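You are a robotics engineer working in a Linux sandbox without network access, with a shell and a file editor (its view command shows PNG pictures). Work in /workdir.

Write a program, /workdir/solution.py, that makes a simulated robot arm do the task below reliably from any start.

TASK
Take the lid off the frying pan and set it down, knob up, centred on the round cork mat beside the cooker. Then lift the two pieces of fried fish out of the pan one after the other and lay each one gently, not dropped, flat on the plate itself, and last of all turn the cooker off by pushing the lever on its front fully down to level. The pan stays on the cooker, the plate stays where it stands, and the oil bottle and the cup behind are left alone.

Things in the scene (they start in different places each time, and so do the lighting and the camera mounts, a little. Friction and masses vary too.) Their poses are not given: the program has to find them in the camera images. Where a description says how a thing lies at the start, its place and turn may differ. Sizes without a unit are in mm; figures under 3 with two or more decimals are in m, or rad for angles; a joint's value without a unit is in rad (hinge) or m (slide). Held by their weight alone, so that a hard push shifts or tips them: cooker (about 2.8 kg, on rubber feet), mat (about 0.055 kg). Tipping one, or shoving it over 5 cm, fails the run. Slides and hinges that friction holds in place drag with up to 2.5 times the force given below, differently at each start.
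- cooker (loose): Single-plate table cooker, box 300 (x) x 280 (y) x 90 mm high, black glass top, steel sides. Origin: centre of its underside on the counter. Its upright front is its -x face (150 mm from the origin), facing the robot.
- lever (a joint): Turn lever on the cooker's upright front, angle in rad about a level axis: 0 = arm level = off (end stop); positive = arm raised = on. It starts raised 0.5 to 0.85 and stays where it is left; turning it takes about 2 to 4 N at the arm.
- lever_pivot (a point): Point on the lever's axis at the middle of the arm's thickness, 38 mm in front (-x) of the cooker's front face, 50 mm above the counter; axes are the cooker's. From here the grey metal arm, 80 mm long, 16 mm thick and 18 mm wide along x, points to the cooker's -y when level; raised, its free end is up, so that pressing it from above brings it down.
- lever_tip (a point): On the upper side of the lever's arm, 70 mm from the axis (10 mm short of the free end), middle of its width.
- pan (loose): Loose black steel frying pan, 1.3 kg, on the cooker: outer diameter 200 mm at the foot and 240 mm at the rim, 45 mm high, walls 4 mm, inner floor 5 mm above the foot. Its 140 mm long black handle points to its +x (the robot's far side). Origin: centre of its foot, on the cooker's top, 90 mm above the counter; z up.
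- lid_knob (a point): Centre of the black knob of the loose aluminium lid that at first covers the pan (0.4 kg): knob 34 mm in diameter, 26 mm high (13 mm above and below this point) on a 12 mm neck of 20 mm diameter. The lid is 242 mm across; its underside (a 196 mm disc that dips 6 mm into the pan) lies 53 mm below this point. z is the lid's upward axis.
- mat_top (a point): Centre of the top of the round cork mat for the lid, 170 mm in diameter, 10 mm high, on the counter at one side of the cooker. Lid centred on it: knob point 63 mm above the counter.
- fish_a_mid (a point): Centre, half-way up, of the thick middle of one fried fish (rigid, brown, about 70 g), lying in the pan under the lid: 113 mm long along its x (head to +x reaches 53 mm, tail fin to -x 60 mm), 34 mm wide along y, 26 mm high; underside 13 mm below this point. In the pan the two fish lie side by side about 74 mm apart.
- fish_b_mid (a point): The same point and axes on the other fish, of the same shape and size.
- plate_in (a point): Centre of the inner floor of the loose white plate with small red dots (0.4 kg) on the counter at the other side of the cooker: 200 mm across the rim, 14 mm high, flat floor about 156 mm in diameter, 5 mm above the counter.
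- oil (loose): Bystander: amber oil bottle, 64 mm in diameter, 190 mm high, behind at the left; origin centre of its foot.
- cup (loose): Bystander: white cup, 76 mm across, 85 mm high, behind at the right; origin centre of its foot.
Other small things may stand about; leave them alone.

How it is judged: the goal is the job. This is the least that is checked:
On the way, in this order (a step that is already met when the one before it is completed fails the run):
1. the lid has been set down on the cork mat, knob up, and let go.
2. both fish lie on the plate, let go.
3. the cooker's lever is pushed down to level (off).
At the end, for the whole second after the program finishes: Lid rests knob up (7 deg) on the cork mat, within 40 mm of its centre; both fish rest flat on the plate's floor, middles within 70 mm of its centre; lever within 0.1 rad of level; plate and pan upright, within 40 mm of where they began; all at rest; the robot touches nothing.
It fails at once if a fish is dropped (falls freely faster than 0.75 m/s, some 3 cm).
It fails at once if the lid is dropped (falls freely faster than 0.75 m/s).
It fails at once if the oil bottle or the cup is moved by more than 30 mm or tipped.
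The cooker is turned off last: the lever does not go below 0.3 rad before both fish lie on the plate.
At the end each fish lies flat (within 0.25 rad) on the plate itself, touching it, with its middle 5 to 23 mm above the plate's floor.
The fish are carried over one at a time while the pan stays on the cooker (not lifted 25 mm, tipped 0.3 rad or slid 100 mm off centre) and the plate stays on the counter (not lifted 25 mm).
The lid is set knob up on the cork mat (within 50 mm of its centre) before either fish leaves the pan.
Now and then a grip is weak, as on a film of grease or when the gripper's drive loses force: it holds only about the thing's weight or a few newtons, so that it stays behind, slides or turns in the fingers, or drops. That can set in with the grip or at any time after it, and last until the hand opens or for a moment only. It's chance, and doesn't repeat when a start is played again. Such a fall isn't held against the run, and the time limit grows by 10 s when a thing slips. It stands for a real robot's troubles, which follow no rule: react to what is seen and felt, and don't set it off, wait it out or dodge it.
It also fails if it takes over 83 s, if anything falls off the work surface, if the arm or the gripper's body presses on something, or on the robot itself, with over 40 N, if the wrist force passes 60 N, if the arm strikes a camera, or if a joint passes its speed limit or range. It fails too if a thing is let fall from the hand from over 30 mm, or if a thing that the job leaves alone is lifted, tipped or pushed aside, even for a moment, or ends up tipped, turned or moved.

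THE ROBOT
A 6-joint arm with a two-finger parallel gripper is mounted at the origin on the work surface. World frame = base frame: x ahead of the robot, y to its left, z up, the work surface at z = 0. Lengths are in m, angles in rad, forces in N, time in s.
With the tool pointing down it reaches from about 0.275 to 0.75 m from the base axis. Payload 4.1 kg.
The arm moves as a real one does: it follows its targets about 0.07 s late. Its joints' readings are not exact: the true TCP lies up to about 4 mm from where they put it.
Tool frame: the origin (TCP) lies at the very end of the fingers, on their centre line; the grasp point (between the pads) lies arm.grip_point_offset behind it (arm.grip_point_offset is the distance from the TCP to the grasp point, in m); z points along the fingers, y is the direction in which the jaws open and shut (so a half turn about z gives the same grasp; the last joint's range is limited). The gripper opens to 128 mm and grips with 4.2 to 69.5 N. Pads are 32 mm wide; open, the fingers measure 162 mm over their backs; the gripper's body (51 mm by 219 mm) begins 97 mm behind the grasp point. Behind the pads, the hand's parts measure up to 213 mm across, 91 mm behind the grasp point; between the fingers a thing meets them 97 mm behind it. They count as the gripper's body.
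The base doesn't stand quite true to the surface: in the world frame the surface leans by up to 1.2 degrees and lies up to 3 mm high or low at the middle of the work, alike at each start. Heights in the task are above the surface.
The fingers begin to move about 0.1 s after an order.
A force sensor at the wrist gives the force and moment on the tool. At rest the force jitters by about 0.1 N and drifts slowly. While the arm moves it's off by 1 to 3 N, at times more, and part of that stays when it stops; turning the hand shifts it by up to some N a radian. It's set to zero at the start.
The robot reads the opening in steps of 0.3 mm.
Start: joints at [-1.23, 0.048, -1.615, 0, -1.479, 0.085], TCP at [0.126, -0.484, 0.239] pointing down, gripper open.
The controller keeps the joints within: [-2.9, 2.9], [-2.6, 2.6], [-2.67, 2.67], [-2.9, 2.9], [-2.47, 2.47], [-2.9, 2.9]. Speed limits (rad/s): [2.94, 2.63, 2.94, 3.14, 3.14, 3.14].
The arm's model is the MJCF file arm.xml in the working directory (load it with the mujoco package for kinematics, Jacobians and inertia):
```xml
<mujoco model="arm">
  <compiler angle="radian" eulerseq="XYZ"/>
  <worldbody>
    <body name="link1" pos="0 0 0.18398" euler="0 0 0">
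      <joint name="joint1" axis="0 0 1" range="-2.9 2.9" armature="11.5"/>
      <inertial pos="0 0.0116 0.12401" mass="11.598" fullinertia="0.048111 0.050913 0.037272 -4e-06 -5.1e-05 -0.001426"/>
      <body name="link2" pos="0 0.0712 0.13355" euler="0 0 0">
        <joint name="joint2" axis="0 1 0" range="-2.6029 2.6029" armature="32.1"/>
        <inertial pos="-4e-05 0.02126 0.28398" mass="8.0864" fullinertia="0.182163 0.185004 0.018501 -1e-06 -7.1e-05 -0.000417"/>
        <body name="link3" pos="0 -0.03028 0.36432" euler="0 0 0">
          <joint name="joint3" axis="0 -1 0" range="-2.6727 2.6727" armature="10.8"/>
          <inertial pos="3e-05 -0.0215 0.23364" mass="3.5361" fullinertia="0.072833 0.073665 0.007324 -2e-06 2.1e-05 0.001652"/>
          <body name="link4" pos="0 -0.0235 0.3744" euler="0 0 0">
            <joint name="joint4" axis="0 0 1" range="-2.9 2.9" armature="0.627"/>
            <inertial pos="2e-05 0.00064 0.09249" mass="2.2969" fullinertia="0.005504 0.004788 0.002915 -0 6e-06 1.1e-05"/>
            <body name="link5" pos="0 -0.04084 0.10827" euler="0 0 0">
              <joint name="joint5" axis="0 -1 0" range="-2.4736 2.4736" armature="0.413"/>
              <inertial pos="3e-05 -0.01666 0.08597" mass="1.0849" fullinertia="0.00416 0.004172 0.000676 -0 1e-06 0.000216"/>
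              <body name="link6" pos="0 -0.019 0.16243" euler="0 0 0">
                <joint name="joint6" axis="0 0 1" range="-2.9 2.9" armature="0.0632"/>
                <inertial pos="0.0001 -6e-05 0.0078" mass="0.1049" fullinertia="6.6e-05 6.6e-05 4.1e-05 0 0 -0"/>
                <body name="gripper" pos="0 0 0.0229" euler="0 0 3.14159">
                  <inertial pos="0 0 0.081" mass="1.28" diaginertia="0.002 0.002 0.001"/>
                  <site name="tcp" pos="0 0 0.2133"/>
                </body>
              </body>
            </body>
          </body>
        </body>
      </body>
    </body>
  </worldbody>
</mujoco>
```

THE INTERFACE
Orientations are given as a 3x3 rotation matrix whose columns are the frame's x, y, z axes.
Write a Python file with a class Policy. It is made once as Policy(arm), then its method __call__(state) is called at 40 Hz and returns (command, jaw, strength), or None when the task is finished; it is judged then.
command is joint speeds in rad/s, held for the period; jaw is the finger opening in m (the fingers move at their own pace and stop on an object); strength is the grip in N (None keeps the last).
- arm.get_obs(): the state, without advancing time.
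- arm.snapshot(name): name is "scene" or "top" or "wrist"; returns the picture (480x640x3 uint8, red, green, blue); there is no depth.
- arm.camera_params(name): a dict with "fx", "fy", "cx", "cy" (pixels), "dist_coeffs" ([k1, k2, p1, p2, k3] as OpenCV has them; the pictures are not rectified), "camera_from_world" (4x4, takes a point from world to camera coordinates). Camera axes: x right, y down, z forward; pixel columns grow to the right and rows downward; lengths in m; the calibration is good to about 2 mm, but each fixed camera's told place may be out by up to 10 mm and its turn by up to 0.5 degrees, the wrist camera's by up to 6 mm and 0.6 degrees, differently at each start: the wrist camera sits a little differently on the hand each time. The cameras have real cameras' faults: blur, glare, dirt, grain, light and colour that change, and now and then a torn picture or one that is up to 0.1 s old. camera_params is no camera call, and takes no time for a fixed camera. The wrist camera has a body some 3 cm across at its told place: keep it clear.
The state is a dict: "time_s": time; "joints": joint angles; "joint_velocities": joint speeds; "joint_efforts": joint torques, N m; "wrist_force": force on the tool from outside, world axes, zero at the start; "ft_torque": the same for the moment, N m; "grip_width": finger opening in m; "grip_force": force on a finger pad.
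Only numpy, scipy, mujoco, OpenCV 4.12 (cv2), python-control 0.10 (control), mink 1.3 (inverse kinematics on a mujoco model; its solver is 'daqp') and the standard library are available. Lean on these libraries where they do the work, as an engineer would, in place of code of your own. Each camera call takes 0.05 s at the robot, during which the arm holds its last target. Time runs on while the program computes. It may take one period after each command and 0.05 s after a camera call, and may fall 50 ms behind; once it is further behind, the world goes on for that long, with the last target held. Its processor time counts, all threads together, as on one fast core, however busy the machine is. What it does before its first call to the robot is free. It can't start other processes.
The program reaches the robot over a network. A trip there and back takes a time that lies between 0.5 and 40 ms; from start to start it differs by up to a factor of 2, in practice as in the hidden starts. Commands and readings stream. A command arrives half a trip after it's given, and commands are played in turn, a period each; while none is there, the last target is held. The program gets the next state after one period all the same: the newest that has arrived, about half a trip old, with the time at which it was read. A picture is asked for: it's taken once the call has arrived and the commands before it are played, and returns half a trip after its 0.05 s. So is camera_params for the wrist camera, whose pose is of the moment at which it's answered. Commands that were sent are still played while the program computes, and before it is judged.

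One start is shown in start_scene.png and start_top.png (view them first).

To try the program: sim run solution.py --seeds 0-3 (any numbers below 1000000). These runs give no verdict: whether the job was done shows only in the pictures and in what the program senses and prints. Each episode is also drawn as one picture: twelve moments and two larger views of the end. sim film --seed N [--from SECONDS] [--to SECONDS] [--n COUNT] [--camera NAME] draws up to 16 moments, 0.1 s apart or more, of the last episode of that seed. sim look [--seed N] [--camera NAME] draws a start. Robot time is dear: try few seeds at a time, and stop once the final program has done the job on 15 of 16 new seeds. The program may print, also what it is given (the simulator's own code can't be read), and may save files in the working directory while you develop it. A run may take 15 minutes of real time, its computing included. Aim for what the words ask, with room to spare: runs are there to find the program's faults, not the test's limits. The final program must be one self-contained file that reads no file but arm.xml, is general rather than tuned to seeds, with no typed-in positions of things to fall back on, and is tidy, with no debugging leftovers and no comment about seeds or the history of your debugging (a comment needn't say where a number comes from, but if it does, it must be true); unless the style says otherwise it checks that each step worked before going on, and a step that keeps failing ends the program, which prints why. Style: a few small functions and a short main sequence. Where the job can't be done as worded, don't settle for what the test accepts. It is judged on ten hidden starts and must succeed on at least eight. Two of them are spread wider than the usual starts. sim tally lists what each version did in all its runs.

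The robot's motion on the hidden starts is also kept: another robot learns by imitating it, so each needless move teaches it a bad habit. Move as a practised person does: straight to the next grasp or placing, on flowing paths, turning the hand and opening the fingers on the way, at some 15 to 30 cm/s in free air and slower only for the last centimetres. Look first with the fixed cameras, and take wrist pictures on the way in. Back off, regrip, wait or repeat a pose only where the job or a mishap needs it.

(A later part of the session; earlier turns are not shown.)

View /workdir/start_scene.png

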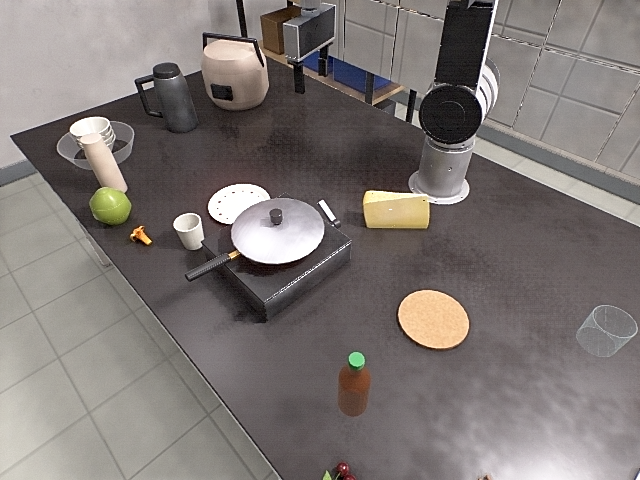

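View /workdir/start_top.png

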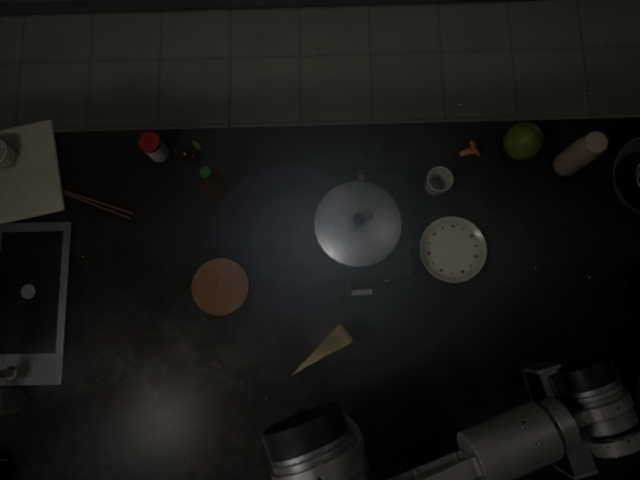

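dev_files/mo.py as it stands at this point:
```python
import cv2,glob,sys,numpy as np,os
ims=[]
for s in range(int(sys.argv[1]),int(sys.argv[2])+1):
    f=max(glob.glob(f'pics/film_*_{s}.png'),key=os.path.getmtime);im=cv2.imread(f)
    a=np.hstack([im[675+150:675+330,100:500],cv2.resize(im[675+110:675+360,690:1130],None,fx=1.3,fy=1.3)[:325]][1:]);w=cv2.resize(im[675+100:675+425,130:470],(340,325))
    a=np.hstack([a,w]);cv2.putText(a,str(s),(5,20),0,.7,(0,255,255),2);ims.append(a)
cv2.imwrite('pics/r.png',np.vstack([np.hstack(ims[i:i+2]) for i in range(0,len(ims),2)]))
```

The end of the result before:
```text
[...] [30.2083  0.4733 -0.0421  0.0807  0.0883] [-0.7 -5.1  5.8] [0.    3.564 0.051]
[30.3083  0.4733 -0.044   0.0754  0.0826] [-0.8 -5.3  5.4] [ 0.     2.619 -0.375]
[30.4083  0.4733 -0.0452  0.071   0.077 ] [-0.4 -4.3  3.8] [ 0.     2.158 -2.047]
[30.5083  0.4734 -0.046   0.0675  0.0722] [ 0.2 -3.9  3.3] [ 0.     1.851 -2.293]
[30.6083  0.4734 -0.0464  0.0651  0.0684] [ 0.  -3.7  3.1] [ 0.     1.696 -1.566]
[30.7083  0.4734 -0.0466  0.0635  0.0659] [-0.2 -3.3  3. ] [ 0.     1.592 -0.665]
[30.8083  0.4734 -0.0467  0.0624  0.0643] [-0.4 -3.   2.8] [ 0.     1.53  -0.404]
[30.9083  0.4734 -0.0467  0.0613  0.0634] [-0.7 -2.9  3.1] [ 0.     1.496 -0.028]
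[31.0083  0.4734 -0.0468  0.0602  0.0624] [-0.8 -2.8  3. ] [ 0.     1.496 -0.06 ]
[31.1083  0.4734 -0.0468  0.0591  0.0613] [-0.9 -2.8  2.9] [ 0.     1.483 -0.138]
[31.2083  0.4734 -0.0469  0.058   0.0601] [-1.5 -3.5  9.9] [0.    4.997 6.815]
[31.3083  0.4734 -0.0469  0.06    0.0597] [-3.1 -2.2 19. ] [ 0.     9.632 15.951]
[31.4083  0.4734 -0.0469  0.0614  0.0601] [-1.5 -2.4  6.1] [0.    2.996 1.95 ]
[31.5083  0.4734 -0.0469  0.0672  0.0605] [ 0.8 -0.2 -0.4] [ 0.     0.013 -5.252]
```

```bash
cd /workdir; rm -rf dev.py d __pycache__; sim run solution.py --seeds 300-307 --film | grep -v drawn; python dev_files/mo.py 300 307; cp pics/r.png pics/r1.png; sim run solution.py --seeds 308-315 --film | grep -v drawn; python dev_files/mo.py 308 315; sim tally solution.py | tail -1
```

View /workdir/pics/r1.png

View /workdir/pics/r.png

```text
seed 300: ran (34.45 s, 0.33 s of it while the program computed)
  peaks (forces smoothed over 0.04 s; joint_speed as a share of its limit): {'wrist_N': 19.83, 'joint_speed': 0.28}
seed 301: ran (32.36 s, 0.37 s of it while the program computed)
  peaks (forces smoothed over 0.04 s; joint_speed as a share of its limit): {'wrist_N': 19.69, 'joint_speed': 0.35}
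seed 302: ran (34.05 s, 0.51 s of it while the program computed)
  peaks (forces smoothed over 0.04 s; joint_speed as a share of its limit): {'wrist_N': 20.83, 'joint_speed': 0.31}
seed 303: ran (35.08 s, 0.72 s of it while the program computed)
  peaks (forces smoothed over 0.04 s; joint_speed as a share of its limit): {'wrist_N': 18.31, 'joint_speed': 0.25}
seed 304: ran (32.07 s, 0.24 s of it while the program computed)
  peaks (forces smoothed over 0.04 s; joint_speed as a share of its limit): {'wrist_N': 19.25, 'joint_speed': 0.22}
seed 305: ran (33.21 s, 0.58 s of it while the program computed)
  peaks (forces smoothed over 0.04 s; joint_speed as a share of its limit): {'wrist_N': 18.85, 'joint_speed': 0.25}
seed 306: ran (38.34 s, 0.83 s of it while the program computed)
  peaks (forces smoothed over 0.04 s; joint_speed as a share of its limit): {'wrist_N': 18.75, 'joint_speed': 0.22}
  printed:
    the lid did not arrive as expected; looking for it
seed 307: ran (32.62 s, 0.15 s of it while the program computed)
  peaks (forces smoothed over 0.04 s; joint_speed as a share of its limit): {'wrist_N': 17.18, 'joint_speed': 0.41}
8 run
seed 308: ran (34.72 s, 0.49 s of it while the program computed)
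  peaks (forces smoothed over 0.04 s; joint_speed as a share of its limit): {'wrist_N': 17.53, 'joint_speed': 0.31}
seed 309: ran (32.84 s, 0.54 s of it while the program computed)
  peaks (forces smoothed over 0.04 s; joint_speed as a share of its limit): {'wrist_N': 18.18, 'joint_speed': 0.24}
seed 310: ran (31.29 s, 0.42 s of it while the program computed)
  peaks (forces smoothed over 0.04 s; joint_speed as a share of its limit): {'wrist_N': 16.84, 'joint_speed': 0.38}
seed 311: ran (36.33 s, 0.4 s of it while the program computed)
  peaks (forces smoothed over 0.04 s; joint_speed as a share of its limit): {'wrist_N': 21.37, 'joint_speed': 0.22}
  printed:
    the lid did not arrive as expected; looking for it
seed 312: ran (32.66 s, 0.55 s of it while the program computed)
  peaks (forces smoothed over 0.04 s; joint_speed as a share of its limit): {'wrist_N': 18.4, 'joint_speed': 0.23}
seed 313: ran (32.82 s, 0.58 s of it while the program computed)
  peaks (forces smoothed over 0.04 s; joint_speed as a share of its limit): {'wrist_N': 19.98, 'joint_speed': 0.27}
seed 314: ran (36.13 s, 0.51 s of it while the program computed)
  peaks (forces smoothed over 0.04 s; joint_speed as a share of its limit): {'wrist_N': 17.16, 'joint_speed': 0.26}
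seed 315: ran (35.46 s, 0.43 s of it while the program computed)
  peaks (forces smoothed over 0.04 s; joint_speed as a share of its limit): {'wrist_N': 18.06, 'joint_speed': 0.3}
8 run
version 30, solution.py as it stands: 16 runs, on seeds 300-315; peak wrist force 21 N, highest fall 0 mm, largest shift of a thing to be left alone 3 mm
```

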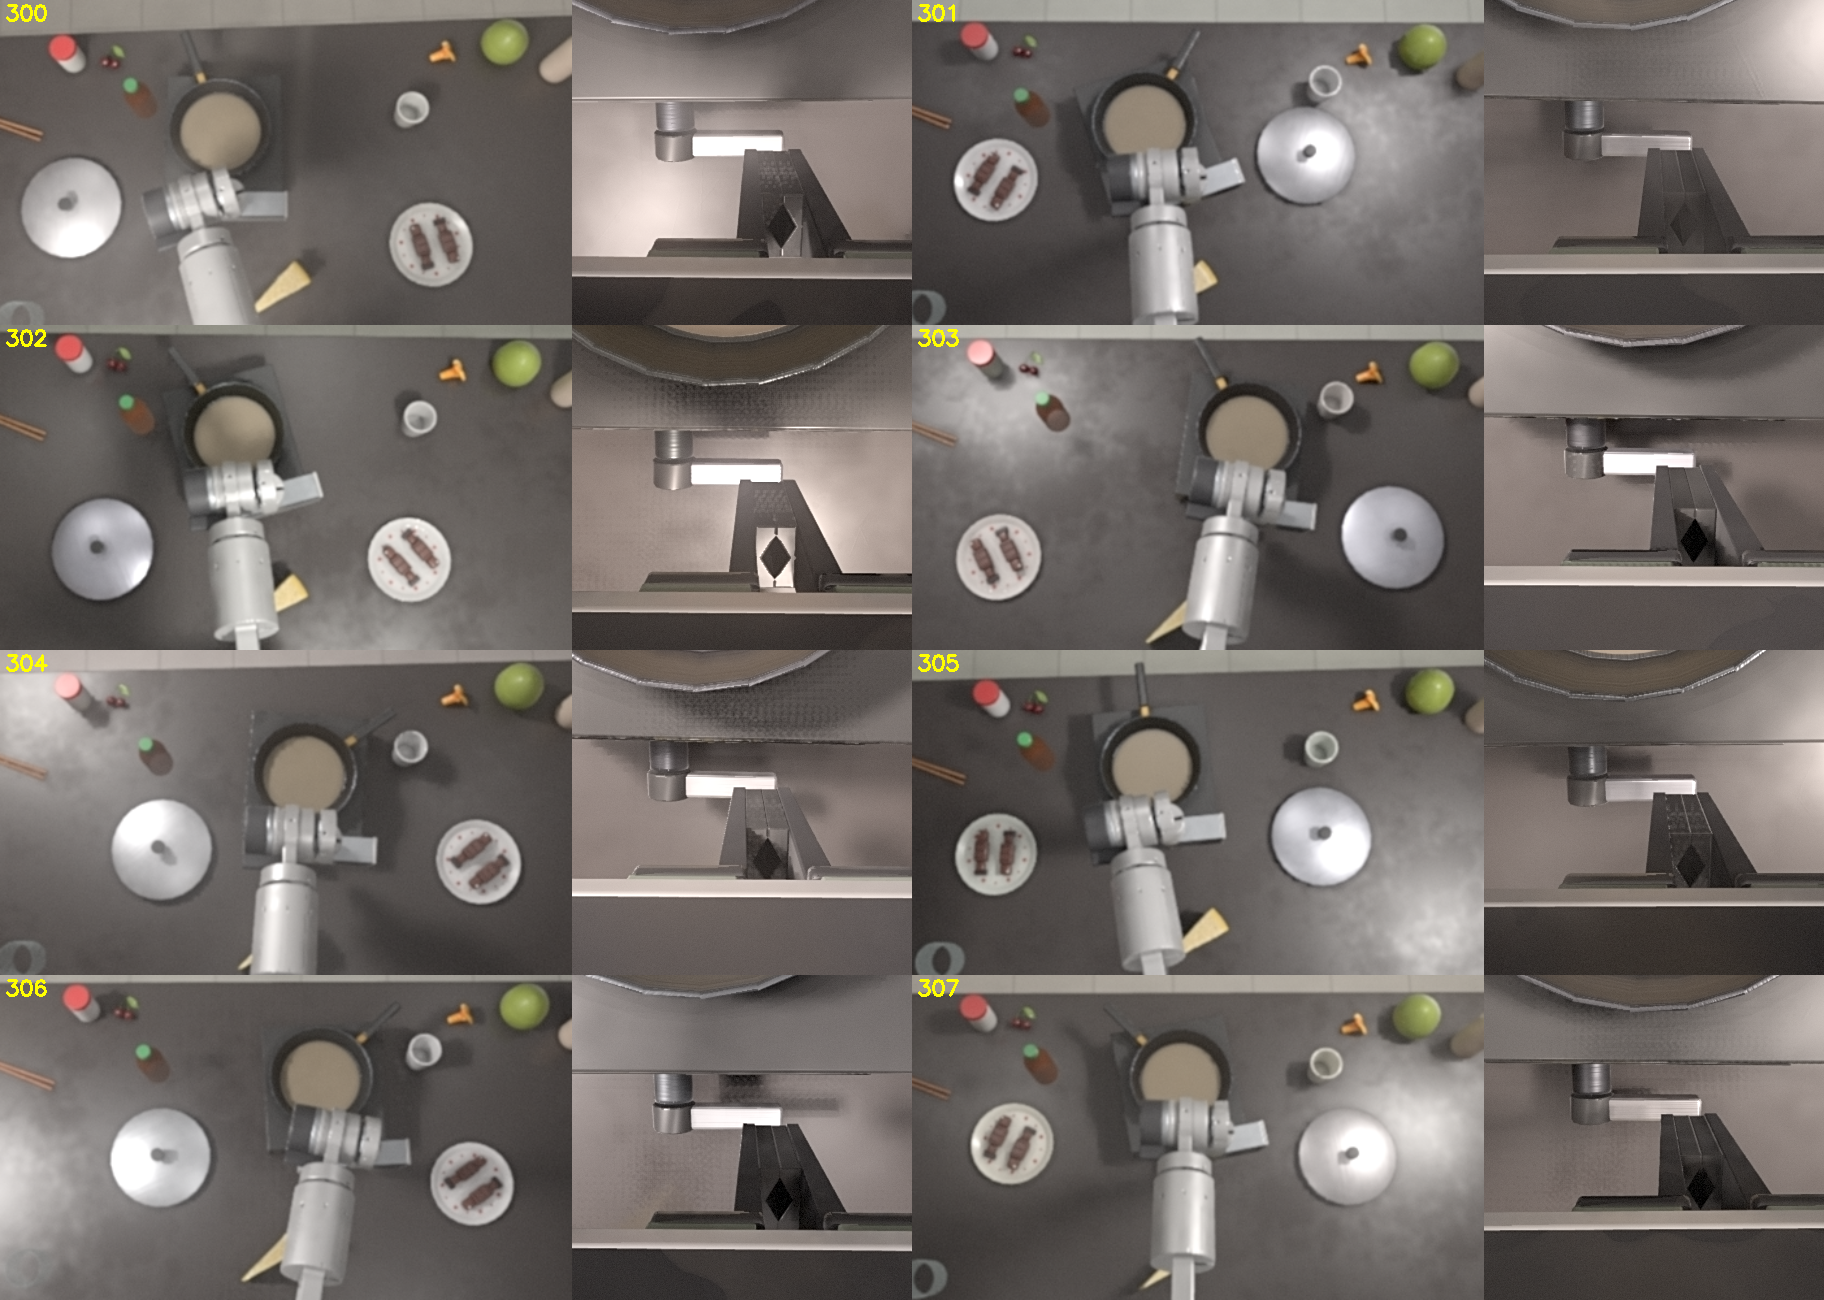

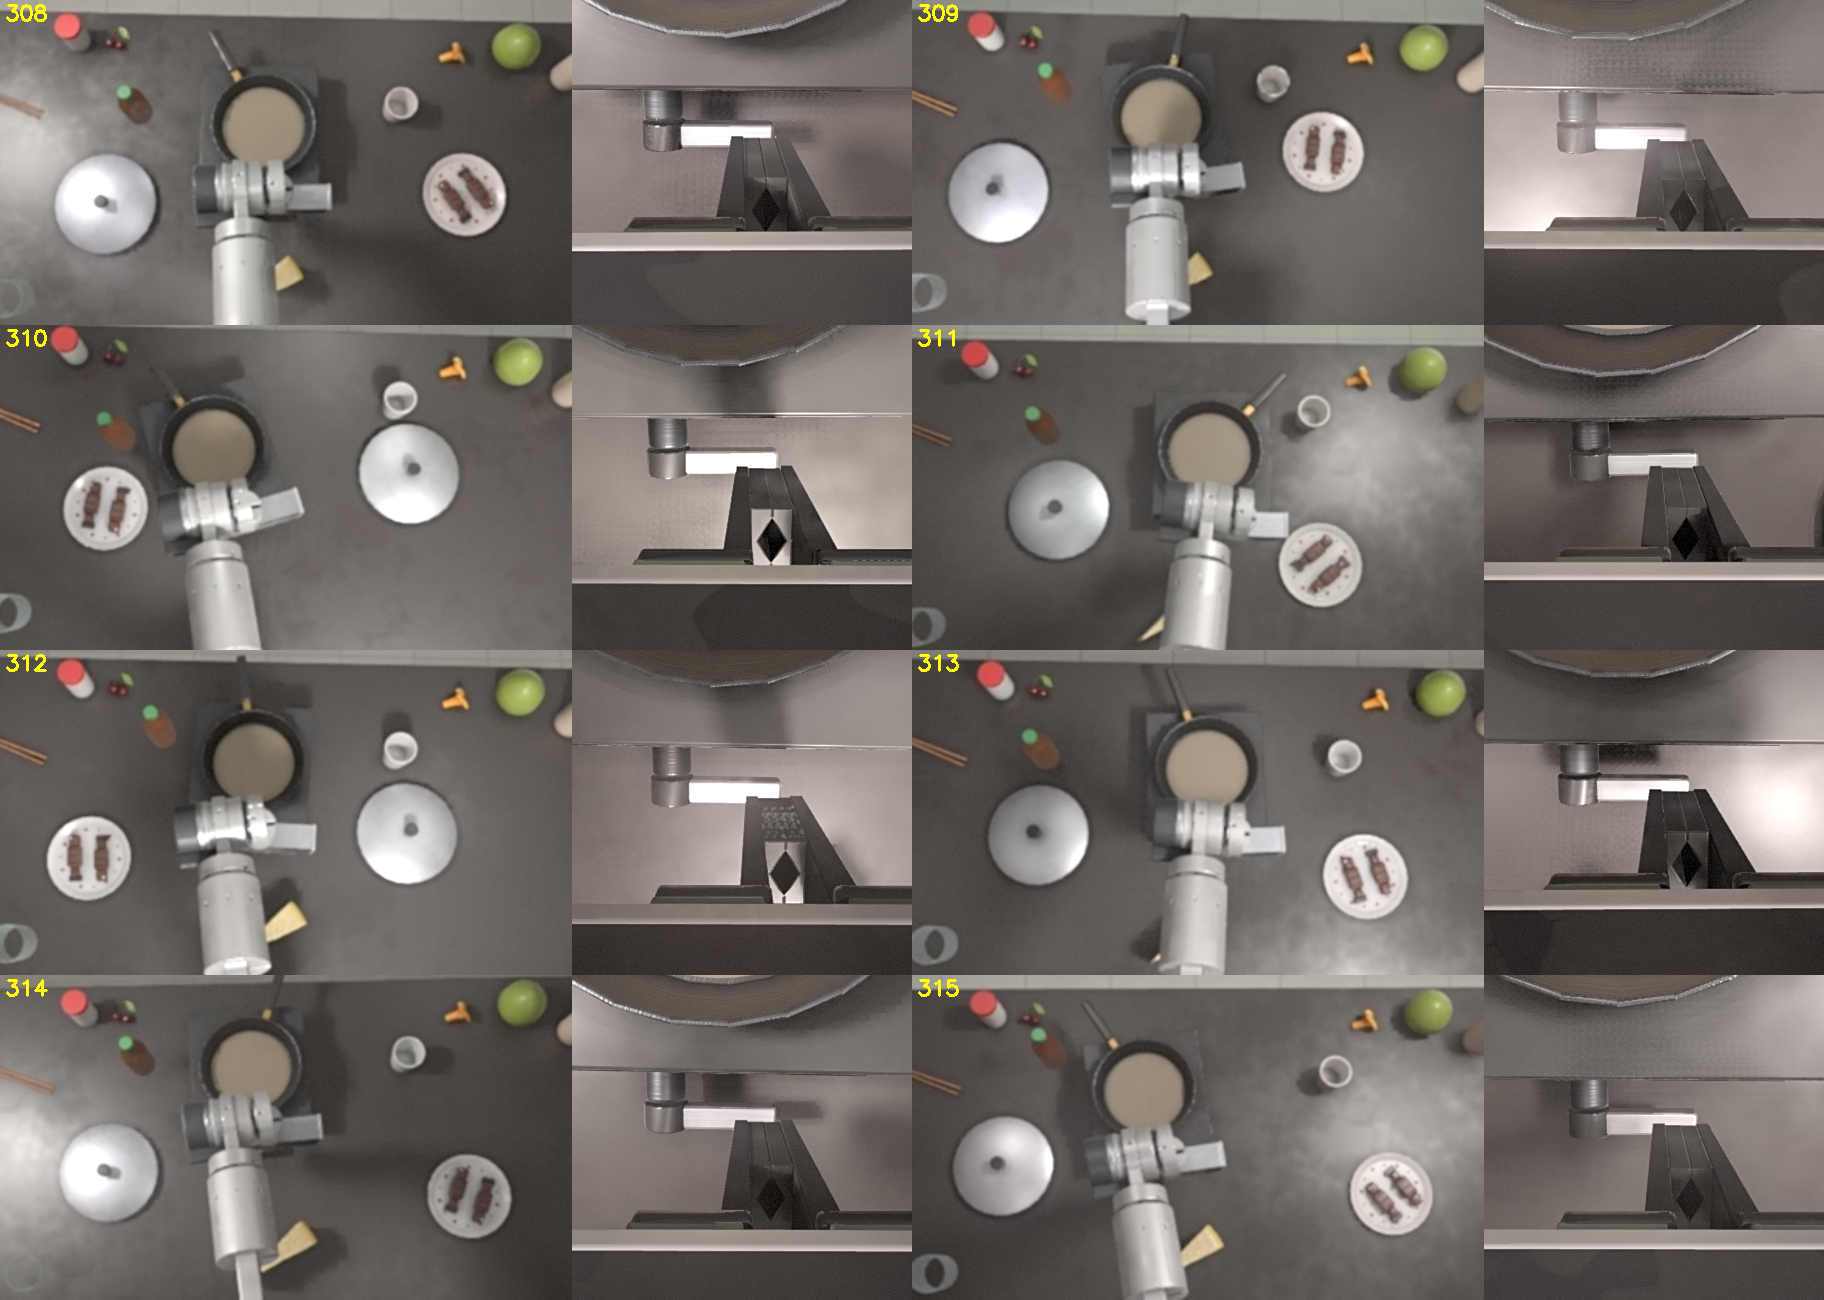

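```bash
cd /workdir; cat > /tmp/s.py <<'E'
import subprocess,cv2,numpy as np
out=[]
for s in range(300,316):
    f=subprocess.run(f'sim film --seed {s} --from 0 --to 31 --n 2 --camera top',shell=True,capture_output=True,text=True).stdout.split()[-1]
    im=cv2.imread(f);w=im.shape[0]*4//3;a,b=im[:,:w],im[:,w:2*w]
    d=cv2.resize(np.clip(128+3*(b.astype(int)-a),0,255).astype(np.uint8),(640,480),interpolation=cv2.INTER_CUBIC)[120:340,100:560].copy();cv2.putText(d,str(s),(5,20),0,.7,(0,255,255),2);out.append(d)
print(im.shape);cv2.imwrite('pics/r.png',np.vstack([np.hstack(out[i:i+4]) for i in range(0,16,4)]))
fs=[subprocess.run(f'sim film --seed {s} --from 5 --to 13 --n 8 --camera scene',shell=True,capture_output=True,text=True).stdout.split()[-1] for s in(306,311)]
cv2.imwrite('pics/r1.png',np.vstack([cv2.imread(f) for f in fs]))
E
python /tmp/s.py
```

View /workdir/pics/r.png

View /workdir/pics/r1.png

```text
(450, 1200, 3)
```

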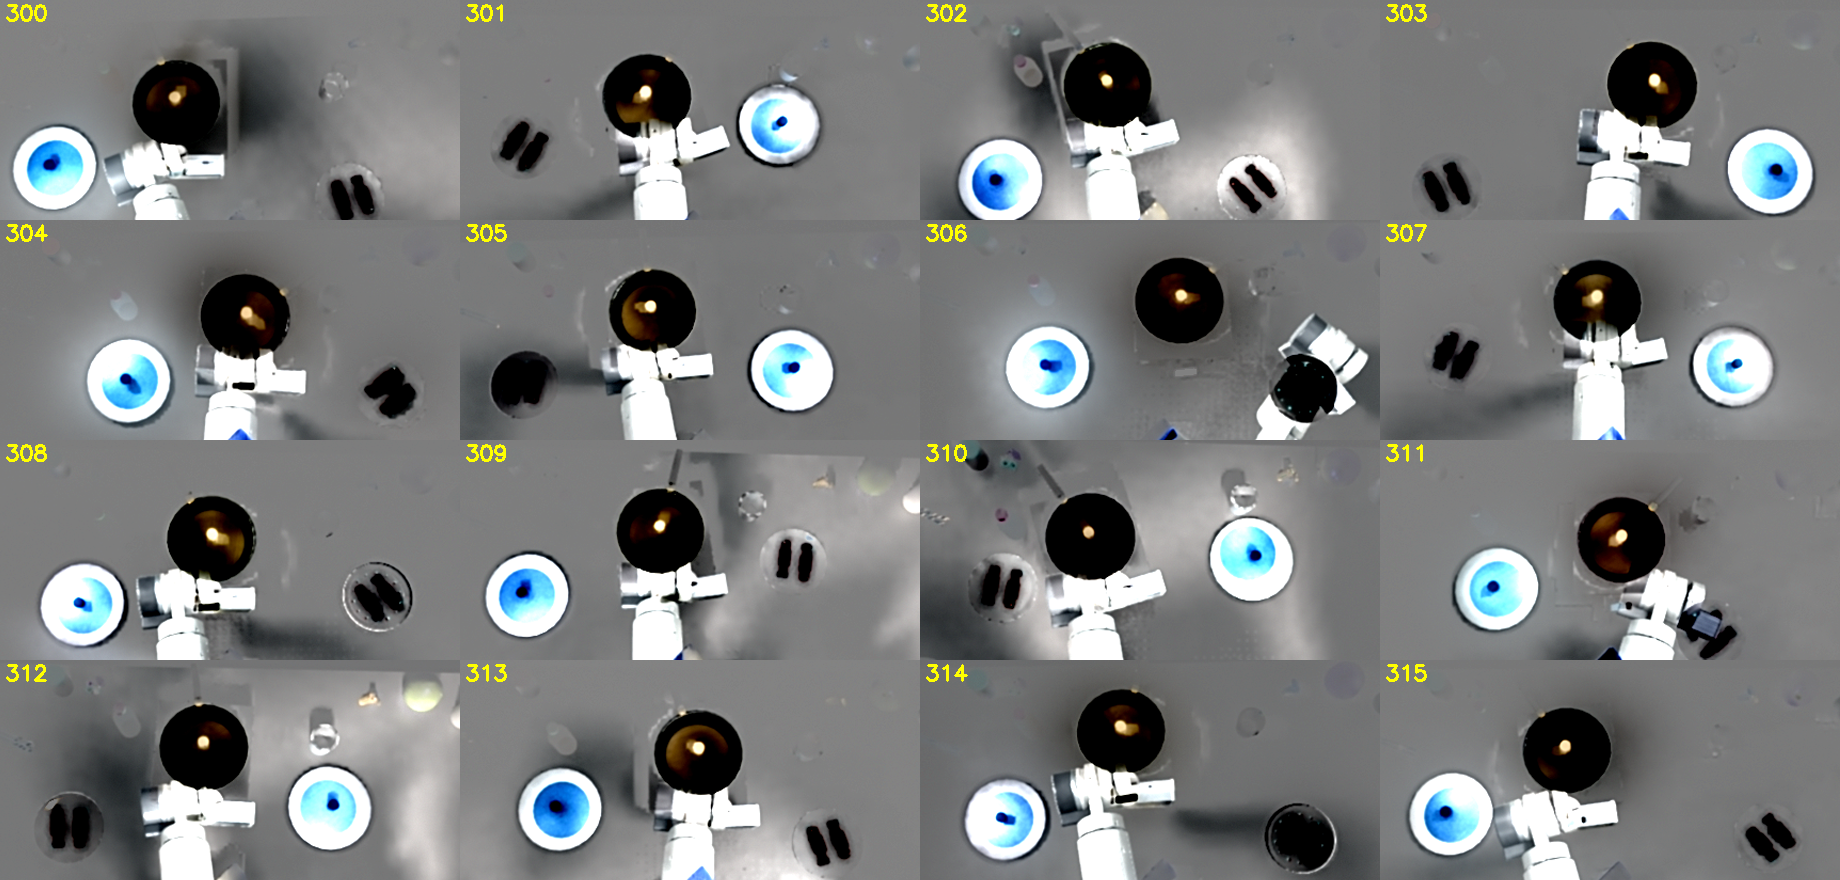

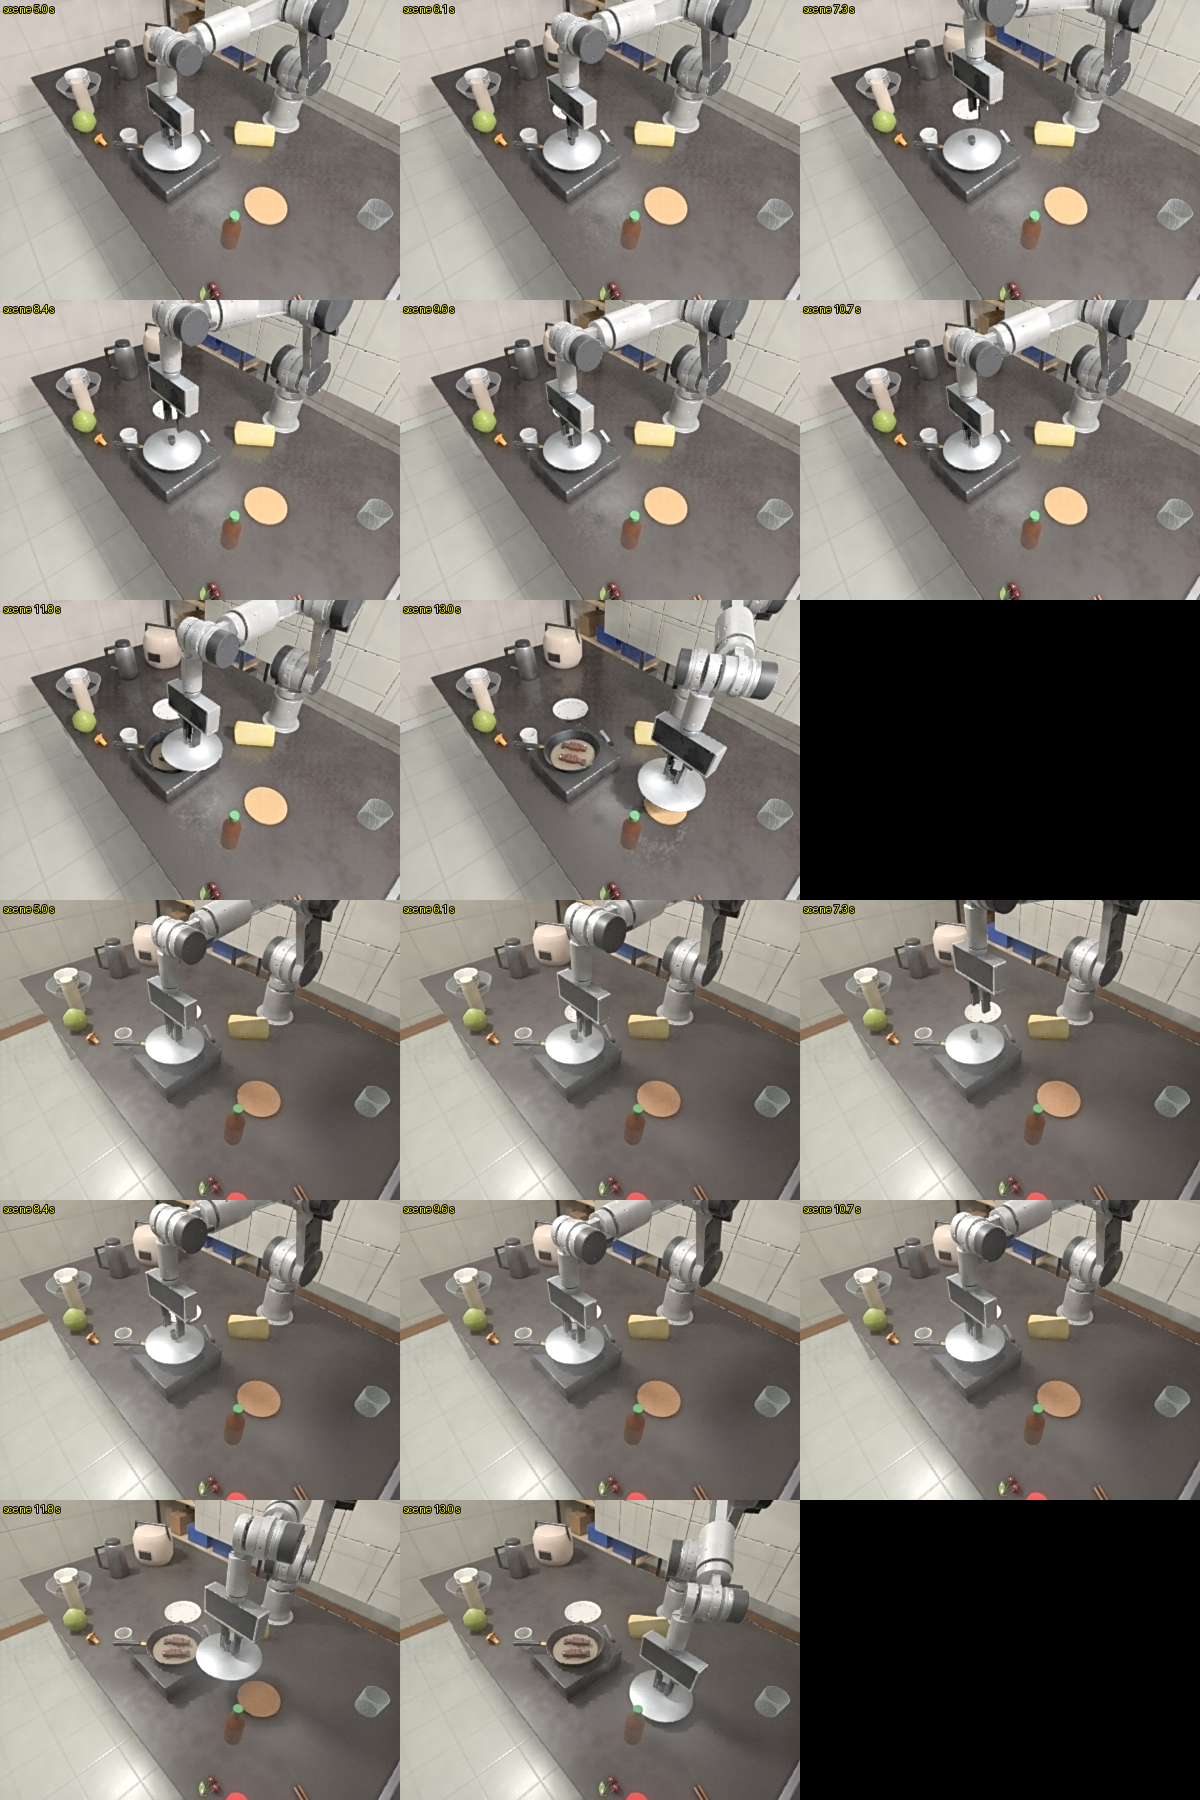

